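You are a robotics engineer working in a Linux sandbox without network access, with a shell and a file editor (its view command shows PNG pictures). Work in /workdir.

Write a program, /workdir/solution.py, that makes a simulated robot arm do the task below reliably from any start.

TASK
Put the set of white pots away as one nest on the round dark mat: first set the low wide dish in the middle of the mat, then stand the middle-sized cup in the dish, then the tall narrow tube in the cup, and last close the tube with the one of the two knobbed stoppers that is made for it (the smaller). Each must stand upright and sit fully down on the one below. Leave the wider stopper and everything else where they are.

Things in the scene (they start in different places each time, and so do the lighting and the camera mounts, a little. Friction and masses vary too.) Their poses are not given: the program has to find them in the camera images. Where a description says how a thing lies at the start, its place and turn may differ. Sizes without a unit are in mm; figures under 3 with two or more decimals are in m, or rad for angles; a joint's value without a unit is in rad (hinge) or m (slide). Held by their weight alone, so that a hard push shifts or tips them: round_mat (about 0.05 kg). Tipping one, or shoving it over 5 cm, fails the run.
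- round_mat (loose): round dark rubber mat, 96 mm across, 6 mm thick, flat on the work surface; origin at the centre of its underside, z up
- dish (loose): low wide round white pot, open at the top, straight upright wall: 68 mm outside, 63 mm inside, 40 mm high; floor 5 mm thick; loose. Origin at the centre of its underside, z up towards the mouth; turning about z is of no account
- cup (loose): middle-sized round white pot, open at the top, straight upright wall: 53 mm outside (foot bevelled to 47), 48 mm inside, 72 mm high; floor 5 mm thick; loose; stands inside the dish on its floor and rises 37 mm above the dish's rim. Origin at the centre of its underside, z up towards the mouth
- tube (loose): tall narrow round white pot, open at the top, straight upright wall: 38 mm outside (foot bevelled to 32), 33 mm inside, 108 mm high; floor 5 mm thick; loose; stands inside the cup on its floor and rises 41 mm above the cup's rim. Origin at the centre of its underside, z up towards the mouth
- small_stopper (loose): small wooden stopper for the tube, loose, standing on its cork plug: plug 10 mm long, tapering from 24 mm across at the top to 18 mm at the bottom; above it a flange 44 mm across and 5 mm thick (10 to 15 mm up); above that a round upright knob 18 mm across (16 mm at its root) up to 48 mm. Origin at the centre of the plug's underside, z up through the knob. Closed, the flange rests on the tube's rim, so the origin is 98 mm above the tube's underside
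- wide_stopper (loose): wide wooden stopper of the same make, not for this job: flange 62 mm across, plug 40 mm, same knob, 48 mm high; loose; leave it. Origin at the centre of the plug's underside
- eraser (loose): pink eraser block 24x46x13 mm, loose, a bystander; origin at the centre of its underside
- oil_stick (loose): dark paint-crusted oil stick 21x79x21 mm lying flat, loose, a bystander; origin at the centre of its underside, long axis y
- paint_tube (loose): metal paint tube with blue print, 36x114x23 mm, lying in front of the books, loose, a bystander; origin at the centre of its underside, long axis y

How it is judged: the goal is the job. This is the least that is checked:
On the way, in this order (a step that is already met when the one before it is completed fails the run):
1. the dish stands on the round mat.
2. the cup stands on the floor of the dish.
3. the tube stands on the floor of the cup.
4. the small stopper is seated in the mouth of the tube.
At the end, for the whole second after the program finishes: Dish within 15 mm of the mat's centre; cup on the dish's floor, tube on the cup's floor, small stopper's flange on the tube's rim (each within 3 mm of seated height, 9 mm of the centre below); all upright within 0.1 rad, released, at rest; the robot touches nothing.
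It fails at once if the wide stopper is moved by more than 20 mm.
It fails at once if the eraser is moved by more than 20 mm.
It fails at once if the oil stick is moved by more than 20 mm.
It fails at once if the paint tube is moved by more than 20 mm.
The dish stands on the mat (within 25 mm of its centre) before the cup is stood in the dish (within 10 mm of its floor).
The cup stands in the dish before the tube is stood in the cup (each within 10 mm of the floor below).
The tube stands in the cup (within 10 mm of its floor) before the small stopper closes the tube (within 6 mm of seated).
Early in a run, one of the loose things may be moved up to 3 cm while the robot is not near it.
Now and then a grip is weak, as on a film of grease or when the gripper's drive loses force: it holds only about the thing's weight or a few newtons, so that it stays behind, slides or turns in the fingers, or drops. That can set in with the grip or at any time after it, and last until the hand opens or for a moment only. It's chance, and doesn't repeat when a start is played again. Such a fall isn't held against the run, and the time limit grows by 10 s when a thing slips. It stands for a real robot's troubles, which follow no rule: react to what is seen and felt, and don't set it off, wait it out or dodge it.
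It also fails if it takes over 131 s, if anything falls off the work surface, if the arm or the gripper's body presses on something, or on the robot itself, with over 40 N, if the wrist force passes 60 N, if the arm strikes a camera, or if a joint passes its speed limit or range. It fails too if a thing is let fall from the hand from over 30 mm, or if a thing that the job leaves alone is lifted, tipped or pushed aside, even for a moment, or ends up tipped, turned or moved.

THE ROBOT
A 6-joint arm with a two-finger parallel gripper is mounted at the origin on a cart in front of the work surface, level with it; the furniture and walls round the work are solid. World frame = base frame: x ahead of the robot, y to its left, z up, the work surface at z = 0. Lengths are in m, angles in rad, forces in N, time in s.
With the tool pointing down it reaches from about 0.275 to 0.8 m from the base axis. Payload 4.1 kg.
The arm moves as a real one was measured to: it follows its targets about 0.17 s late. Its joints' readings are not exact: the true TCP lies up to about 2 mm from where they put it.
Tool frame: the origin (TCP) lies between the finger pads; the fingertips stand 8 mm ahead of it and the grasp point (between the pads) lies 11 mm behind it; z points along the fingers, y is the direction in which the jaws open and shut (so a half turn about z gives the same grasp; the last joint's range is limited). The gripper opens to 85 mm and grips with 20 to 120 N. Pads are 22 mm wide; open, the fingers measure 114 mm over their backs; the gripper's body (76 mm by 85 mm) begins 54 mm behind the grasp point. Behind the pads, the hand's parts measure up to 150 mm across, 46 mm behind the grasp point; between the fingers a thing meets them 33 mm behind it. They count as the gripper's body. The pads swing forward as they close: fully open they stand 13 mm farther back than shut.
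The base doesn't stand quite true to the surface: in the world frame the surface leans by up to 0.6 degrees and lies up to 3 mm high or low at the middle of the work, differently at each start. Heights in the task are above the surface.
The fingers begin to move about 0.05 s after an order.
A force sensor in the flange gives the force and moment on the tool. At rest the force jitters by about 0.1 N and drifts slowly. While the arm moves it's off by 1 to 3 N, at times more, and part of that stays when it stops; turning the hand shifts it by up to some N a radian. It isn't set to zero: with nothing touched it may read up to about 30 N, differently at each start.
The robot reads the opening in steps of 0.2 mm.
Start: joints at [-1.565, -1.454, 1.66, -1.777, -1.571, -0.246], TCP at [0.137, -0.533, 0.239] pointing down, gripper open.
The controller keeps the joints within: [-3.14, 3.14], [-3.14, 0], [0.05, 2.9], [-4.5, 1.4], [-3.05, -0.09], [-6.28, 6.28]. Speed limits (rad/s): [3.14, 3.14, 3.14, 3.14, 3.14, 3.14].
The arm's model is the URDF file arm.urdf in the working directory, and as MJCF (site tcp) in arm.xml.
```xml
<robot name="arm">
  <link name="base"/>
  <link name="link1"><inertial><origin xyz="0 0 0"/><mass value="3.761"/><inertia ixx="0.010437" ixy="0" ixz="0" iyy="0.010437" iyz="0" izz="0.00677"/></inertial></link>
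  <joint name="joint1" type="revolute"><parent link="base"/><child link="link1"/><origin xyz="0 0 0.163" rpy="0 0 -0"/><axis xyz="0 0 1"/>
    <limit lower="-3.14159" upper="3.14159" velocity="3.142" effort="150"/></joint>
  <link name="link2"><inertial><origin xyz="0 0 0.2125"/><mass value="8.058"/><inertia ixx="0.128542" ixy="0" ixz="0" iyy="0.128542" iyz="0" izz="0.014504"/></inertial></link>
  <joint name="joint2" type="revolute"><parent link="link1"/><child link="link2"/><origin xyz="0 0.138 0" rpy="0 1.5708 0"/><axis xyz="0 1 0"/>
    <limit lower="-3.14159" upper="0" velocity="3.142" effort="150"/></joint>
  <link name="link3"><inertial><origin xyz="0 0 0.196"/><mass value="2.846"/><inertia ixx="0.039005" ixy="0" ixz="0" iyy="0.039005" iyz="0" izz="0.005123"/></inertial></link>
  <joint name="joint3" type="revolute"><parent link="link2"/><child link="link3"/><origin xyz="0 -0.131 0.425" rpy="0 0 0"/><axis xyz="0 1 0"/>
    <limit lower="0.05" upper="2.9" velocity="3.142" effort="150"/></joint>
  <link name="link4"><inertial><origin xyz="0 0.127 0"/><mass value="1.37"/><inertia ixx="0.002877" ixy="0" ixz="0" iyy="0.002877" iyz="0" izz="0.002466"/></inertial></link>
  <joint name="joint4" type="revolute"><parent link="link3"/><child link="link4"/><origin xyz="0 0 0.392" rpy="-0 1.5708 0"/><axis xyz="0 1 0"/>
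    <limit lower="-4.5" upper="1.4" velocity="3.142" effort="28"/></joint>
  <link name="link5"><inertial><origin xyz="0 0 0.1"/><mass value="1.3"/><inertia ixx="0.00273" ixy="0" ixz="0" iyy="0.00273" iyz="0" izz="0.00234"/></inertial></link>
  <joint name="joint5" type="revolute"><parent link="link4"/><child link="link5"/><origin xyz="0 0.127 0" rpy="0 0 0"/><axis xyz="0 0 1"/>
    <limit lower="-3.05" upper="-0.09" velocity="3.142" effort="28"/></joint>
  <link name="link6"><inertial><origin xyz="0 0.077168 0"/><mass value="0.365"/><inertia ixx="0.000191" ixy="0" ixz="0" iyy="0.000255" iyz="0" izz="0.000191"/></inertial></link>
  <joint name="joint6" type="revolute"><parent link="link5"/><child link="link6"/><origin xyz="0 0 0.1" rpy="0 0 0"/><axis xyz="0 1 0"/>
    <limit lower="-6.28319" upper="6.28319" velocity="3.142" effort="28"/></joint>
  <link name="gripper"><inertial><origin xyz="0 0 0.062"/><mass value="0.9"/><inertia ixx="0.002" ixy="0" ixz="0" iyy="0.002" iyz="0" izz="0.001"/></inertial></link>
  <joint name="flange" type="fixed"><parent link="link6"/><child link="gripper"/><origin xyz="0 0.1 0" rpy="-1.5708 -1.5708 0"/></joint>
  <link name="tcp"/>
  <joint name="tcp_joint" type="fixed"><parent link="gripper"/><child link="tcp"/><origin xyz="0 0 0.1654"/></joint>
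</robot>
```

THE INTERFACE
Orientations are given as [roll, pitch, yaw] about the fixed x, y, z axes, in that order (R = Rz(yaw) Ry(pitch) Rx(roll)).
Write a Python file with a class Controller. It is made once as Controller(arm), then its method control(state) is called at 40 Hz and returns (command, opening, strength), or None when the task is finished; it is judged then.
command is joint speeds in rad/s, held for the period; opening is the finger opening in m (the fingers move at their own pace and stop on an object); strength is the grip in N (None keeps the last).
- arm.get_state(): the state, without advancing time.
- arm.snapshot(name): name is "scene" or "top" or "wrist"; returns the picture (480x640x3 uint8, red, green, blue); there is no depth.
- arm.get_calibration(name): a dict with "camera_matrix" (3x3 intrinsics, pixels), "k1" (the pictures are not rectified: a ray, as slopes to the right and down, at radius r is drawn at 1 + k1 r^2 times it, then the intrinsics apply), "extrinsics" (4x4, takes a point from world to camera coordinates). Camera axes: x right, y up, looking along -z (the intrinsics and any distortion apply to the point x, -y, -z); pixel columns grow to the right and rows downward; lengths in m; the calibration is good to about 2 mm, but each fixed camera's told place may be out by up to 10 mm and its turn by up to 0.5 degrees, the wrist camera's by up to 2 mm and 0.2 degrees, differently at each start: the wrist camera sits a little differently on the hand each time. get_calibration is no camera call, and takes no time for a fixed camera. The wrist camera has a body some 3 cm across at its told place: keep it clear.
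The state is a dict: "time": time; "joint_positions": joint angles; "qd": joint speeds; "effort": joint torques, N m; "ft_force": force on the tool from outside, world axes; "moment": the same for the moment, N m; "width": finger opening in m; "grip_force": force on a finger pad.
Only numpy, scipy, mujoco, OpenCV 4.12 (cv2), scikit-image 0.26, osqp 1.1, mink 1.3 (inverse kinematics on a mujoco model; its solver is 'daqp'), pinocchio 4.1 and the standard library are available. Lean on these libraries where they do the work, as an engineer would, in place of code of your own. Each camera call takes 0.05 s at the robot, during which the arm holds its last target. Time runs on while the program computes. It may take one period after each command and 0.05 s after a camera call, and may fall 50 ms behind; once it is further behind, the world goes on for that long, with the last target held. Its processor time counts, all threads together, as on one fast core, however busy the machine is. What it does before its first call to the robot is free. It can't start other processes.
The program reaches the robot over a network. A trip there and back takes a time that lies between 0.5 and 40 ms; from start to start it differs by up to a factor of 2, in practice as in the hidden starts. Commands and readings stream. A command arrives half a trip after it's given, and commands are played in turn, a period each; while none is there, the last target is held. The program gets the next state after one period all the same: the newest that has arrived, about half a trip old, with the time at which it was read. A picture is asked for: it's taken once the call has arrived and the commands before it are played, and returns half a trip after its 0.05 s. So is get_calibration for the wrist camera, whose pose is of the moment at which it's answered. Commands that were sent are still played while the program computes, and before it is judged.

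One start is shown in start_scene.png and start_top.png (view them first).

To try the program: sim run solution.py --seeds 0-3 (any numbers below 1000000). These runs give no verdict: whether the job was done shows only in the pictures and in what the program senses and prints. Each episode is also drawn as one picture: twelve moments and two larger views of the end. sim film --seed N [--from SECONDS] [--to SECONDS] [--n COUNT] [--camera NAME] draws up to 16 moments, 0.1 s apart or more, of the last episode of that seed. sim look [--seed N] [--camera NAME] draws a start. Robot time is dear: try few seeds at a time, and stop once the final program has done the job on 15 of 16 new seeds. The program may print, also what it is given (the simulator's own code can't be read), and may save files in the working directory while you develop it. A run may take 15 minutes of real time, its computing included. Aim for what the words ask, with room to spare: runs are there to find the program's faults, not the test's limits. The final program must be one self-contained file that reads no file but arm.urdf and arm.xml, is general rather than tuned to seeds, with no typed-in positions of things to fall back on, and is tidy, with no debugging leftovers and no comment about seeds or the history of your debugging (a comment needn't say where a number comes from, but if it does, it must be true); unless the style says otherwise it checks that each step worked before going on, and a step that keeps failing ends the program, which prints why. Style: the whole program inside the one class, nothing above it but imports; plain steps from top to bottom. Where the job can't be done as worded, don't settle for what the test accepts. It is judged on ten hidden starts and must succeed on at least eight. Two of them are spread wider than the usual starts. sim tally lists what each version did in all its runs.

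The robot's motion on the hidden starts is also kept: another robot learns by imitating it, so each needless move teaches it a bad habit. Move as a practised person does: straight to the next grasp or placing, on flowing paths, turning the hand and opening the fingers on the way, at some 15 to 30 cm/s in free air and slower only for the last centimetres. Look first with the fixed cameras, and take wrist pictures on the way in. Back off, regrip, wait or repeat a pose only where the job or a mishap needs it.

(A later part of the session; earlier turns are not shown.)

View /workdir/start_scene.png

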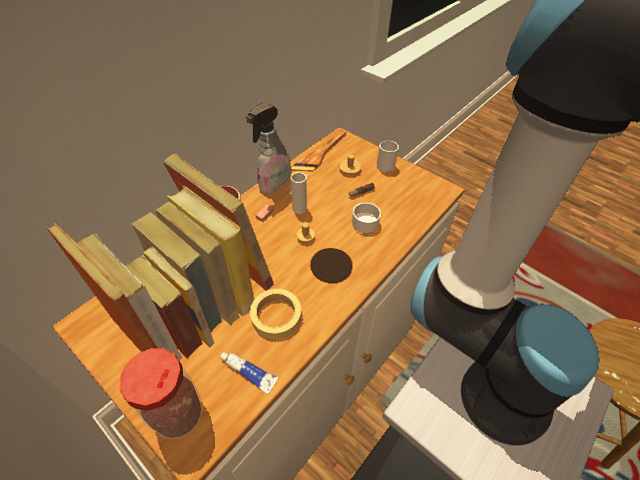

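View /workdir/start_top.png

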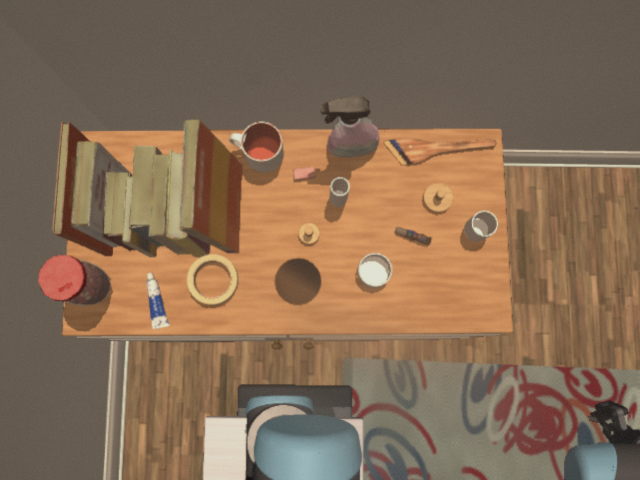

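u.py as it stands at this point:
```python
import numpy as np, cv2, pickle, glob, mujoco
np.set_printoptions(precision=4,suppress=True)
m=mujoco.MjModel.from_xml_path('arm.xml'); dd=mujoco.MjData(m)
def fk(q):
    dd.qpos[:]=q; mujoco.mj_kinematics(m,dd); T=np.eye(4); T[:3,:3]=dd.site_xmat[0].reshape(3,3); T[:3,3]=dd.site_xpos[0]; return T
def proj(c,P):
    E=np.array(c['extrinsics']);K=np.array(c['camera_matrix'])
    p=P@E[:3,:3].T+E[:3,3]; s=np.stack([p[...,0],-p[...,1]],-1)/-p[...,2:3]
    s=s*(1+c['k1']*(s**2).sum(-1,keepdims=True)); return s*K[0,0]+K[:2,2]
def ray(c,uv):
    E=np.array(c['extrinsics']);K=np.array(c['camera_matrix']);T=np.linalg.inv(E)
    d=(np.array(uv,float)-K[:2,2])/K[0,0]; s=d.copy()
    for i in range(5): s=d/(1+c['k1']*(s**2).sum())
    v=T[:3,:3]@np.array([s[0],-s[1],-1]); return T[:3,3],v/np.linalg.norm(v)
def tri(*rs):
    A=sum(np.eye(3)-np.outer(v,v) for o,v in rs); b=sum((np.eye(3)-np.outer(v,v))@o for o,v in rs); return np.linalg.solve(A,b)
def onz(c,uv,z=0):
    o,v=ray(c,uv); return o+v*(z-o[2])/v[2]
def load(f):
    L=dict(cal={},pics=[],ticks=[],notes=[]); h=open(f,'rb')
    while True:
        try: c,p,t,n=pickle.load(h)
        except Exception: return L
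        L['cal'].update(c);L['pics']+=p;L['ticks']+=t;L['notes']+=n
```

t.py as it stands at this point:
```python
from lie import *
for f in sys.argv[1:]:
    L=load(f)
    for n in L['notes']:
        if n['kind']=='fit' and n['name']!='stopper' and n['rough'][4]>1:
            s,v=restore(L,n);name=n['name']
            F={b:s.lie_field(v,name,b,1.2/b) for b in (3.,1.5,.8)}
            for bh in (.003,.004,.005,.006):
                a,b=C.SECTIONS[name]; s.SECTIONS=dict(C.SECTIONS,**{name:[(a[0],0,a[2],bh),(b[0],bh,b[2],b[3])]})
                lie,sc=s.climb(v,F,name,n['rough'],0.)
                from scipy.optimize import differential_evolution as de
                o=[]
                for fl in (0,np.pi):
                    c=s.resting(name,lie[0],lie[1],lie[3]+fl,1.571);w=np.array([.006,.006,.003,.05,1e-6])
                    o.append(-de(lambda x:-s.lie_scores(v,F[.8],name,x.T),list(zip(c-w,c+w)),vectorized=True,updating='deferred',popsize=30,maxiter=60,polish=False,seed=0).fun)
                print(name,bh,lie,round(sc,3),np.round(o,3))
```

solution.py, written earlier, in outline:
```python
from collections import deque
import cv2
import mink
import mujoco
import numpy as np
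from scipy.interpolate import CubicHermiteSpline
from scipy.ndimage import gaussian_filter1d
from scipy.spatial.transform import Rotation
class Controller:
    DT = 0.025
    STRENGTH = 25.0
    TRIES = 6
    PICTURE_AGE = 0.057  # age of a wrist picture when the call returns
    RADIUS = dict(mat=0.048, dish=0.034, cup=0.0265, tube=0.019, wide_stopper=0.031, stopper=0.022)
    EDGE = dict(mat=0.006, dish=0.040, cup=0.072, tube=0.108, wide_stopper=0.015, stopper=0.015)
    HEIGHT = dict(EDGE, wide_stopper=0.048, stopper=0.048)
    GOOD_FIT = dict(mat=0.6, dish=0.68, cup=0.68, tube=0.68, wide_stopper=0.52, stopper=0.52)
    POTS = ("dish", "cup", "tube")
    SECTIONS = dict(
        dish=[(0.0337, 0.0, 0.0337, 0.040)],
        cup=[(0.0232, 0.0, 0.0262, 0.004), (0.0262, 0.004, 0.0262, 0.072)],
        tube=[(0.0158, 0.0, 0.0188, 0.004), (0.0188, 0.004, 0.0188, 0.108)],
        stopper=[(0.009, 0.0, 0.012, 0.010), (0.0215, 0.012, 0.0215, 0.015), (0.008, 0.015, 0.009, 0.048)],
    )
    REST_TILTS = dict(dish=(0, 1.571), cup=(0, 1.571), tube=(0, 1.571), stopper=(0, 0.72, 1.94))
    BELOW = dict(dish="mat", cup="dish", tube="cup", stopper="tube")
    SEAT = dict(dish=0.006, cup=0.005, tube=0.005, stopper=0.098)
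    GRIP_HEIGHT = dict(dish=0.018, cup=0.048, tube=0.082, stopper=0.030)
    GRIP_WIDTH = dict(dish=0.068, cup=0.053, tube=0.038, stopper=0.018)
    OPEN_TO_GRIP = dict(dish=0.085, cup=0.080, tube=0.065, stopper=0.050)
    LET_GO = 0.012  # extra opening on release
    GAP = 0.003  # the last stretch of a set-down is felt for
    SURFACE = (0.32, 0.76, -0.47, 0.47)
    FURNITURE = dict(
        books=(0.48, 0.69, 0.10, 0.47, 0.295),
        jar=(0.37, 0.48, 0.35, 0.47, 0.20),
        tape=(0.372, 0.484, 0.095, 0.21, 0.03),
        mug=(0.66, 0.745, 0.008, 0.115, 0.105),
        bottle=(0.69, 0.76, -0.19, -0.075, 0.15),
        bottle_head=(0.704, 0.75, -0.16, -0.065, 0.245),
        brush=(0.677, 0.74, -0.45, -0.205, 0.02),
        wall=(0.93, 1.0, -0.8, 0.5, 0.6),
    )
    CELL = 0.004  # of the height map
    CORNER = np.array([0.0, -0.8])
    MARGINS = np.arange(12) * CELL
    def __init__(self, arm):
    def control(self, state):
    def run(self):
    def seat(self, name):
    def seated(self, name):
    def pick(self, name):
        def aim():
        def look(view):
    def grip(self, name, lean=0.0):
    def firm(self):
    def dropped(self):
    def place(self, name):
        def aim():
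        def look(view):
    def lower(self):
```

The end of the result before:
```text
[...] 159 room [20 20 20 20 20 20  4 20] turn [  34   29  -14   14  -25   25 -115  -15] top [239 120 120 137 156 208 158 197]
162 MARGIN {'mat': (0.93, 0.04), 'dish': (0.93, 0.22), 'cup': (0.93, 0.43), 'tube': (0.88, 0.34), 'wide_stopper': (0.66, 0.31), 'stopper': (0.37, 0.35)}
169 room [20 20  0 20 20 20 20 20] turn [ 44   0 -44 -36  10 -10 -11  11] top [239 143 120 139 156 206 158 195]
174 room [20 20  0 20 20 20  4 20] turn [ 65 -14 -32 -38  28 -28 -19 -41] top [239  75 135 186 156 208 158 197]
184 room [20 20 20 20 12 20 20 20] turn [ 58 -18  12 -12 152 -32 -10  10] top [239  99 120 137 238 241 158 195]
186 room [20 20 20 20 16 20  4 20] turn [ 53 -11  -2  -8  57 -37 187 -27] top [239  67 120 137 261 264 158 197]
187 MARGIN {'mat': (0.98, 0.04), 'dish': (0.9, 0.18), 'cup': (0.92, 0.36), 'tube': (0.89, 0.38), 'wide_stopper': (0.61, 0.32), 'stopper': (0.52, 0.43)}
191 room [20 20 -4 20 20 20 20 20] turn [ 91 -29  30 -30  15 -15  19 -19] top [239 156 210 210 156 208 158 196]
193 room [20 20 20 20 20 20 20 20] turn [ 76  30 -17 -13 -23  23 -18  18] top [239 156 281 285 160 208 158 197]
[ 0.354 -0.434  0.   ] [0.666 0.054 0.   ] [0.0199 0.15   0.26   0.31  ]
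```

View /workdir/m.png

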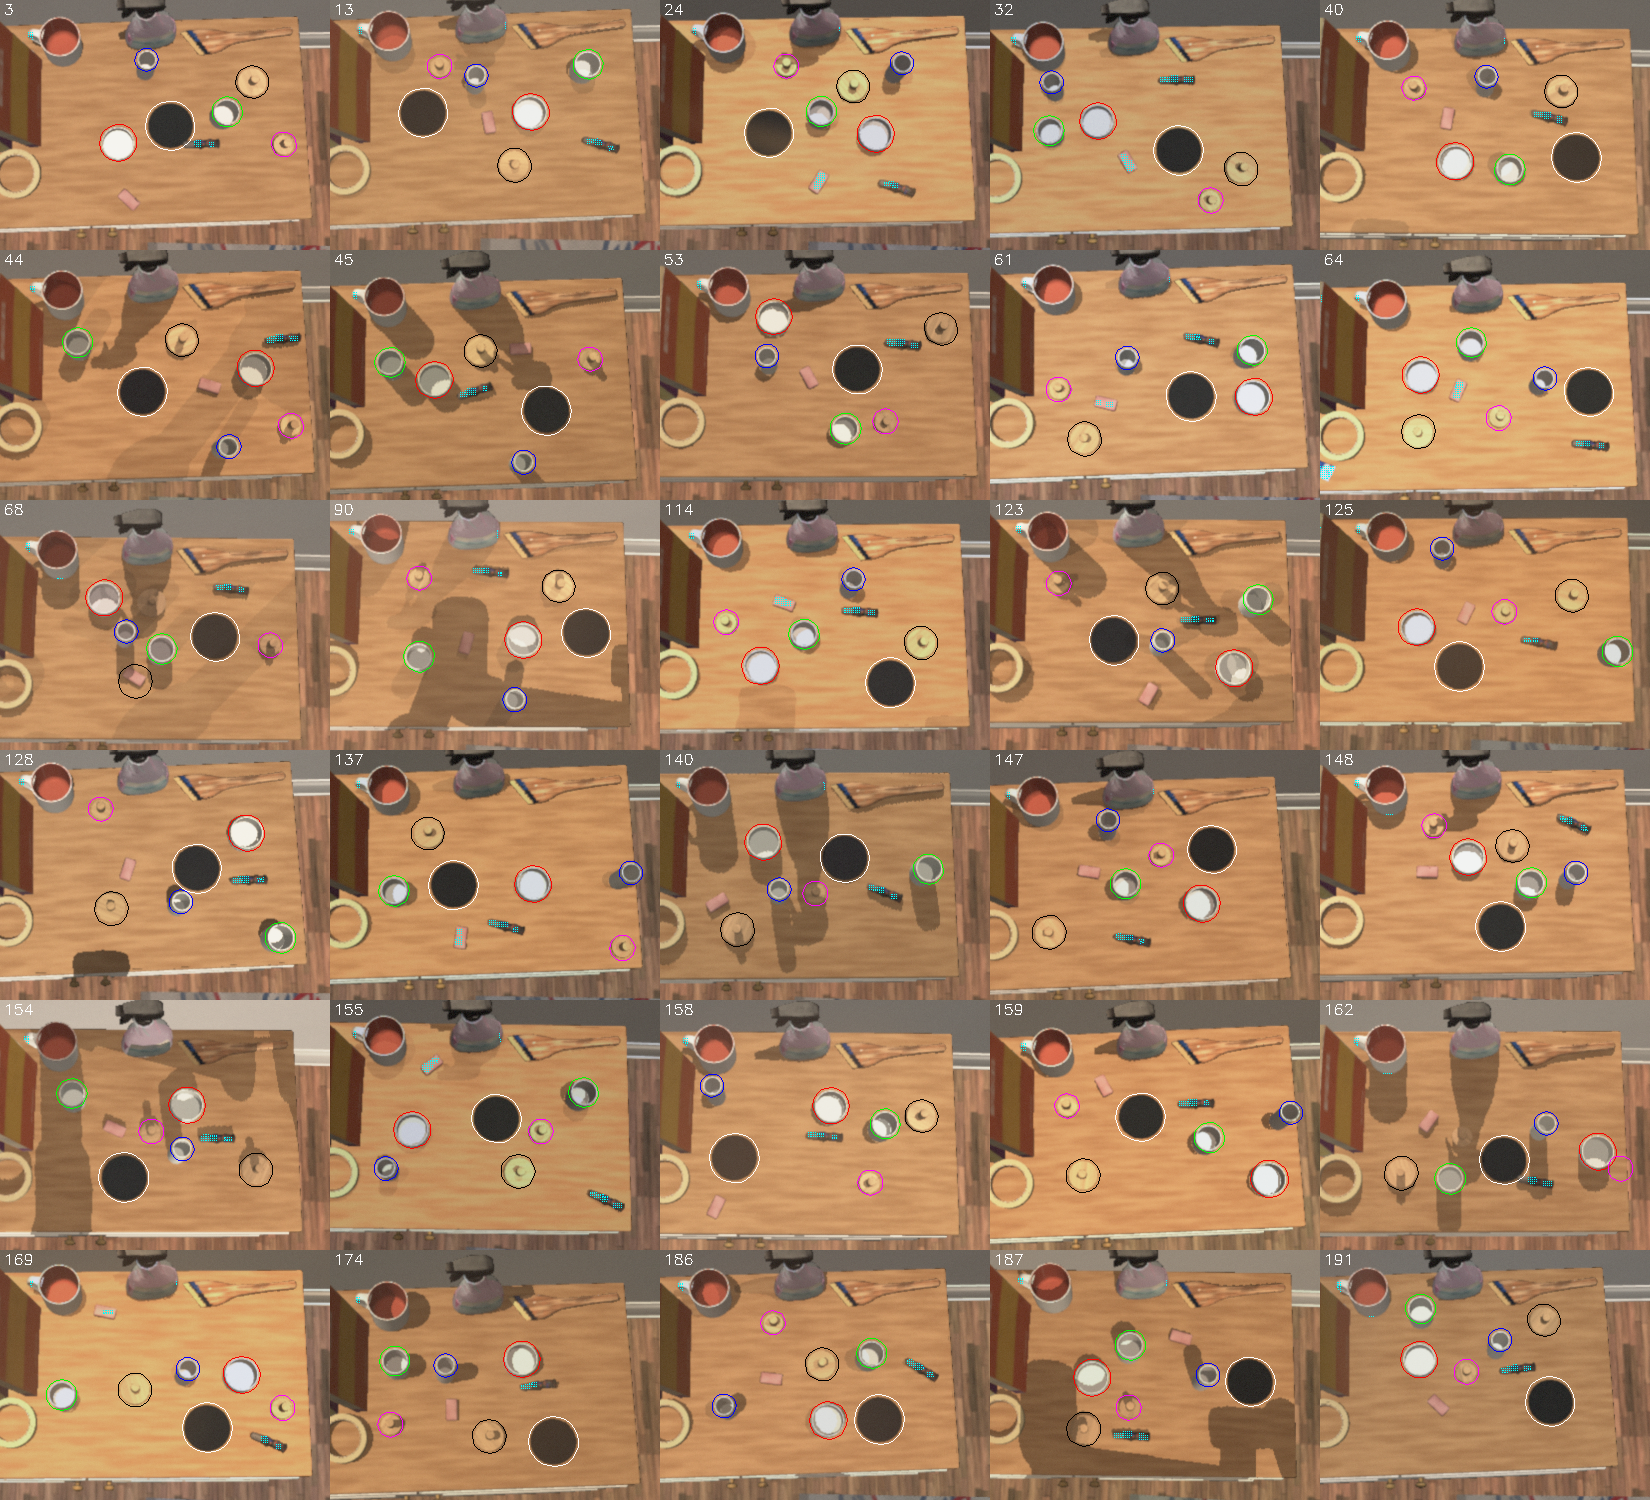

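```bash
cd /workdir; cat > t.py <<'E'
from u import *
from solution import Controller as C
import itertools
L=pickle.load(open('data/looks.pkl','rb'));AT=pickle.load(open('data/at.pkl','rb'));s=C(None)
AT[68]['wide_stopper']=onz(L['top',68][1],(200+149,100+103),.015);AT[162]['stopper']=onz(L['top',162][1],(200+1461-1320,100+138),.015)
pickle.dump(AT,open('data/truth.pkl','wb'))
R={}
for k in range(200):
    v=dict(L['top',k][1],image=L['top',k][0],sight=np.ones((480,640),np.uint8));P=s.grid((.28,-.51),(.76,.32),.002,.015);col,sg=s.sample(v,P);red,green,blue=np.moveaxis((col+1)/s.wood_colour(v),2,0);kc,_=s.sample(v,P+(0,0,.033))
    lg=lambda c:120*np.log(c+20)
    def ch(c): l=lg(c);m=l.mean(2,keepdims=True);return m+2.5*cv2.GaussianBlur(l-m,(0,0),.6)
    for n in ('wide_stopper','stopper'):
        r=s.RADIUS[n]/.002;free=s.on_surface(P,0)
        for x0,x1,y0,y1,_ in s.FURNITURE.values(): free&=~((P[...,0]>x0)&(P[...,0]<x1)&(P[...,1]>y0)&(P[...,1]<y1))
        for o,p in AT[k].items():
            if o==n: break
            free&=np.linalg.norm(P[...,:2]-p[:2],axis=2)>s.RADIUS[o]+s.RADIUS[n]-.005
        near=np.linalg.norm(P[...,:2]-AT[k][n][:2],axis=2)<.016
        pale=s.disc_share((green>.92*red)&(blue<1.4*red)&(red>.4),r-1.5);lit=2*s.disc_share(green>.85,r-1.5)
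        for (fn,f),noise in itertools.product(dict(lin=lambda c:c,log=lg,ch=ch).items(),(1.2,2.,3.)):
            a=s.ring_score(f(col),sg,r*.98,noise);b=cv2.dilate(s.ring_score(f(kc),sg,4.4,noise),np.ones((3,3)))
            for w,lo in itertools.product((.3,.45),(.6,.8,1)):
                S=((1-w)*a+w*b)*pale*np.clip(lit,lo,1)*free;R.setdefault((fn,noise,w,lo),[]).append(S[near].max()/S[~near].max())
for k,v in sorted(R.items(),key=lambda kv:-np.sort(kv[1])[:8].mean())[:12]: print(k,np.round(np.sort(v)[:8],2),np.argsort(v)[:4]/2,round(np.median(v),2))
print(np.sort(R['lin',2.,.3,.6])[:8])
E
python t.py
```

```text
('ch', 2.0, 0.3, 0.8) [1.05 1.05 1.17 1.23 1.34 1.42 1.43 1.43] [155.   64.  162.5  68. ] 2.1
('ch', 3.0, 0.3, 0.8) [1.05 1.06 1.11 1.19 1.3  1.39 1.41 1.42] [162.5  64.  155.   68. ] 2.15
('ch', 1.2, 0.3, 0.8) [0.98 1.01 1.15 1.23 1.25 1.32 1.35 1.38] [155.   64.  162.5  68. ] 1.99
('ch', 2.0, 0.3, 1) [1.05 1.05 1.16 1.17 1.23 1.29 1.34 1.34] [155.   64.  174.5  30.5] 2.07
('ch', 2.0, 0.3, 0.6) [0.92 0.97 1.05 1.05 1.34 1.42 1.43 1.43] [ 68.  162.5 155.   64. ] 2.1
('log', 2.0, 0.3, 0.8) [1.04 1.07 1.12 1.16 1.26 1.3  1.31 1.33] [162.5  64.  155.   68. ] 2.08
('ch', 3.0, 0.3, 0.6) [0.85 0.89 1.06 1.11 1.3  1.39 1.41 1.43] [162.5  68.   64.  155. ] 2.15
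('ch', 1.2, 0.3, 1) [0.98 1.01 1.16 1.17 1.25 1.25 1.29 1.32] [155.   64.  174.5  30.5] 1.96
('ch', 3.0, 0.3, 1) [1.06 1.11 1.13 1.14 1.18 1.2  1.28 1.29] [ 64.  155.  174.5  30.5] 2.11
('log', 1.2, 0.3, 0.8) [1.01 1.04 1.11 1.15 1.16 1.27 1.29 1.3 ] [155.   64.  162.5  68. ] 1.97
('log', 3.0, 0.3, 0.8) [0.96 1.05 1.1  1.2  1.2  1.24 1.25 1.32] [162.5  64.   68.  155. ] 2.12
('log', 2.0, 0.3, 1) [1.07 1.12 1.13 1.18 1.18 1.19 1.21 1.21] [ 64.  155.   30.5  33.5] 2.04
[0.7547 0.7718 1.0453 1.0726 1.1147 1.2008 1.2247 1.2449]
```

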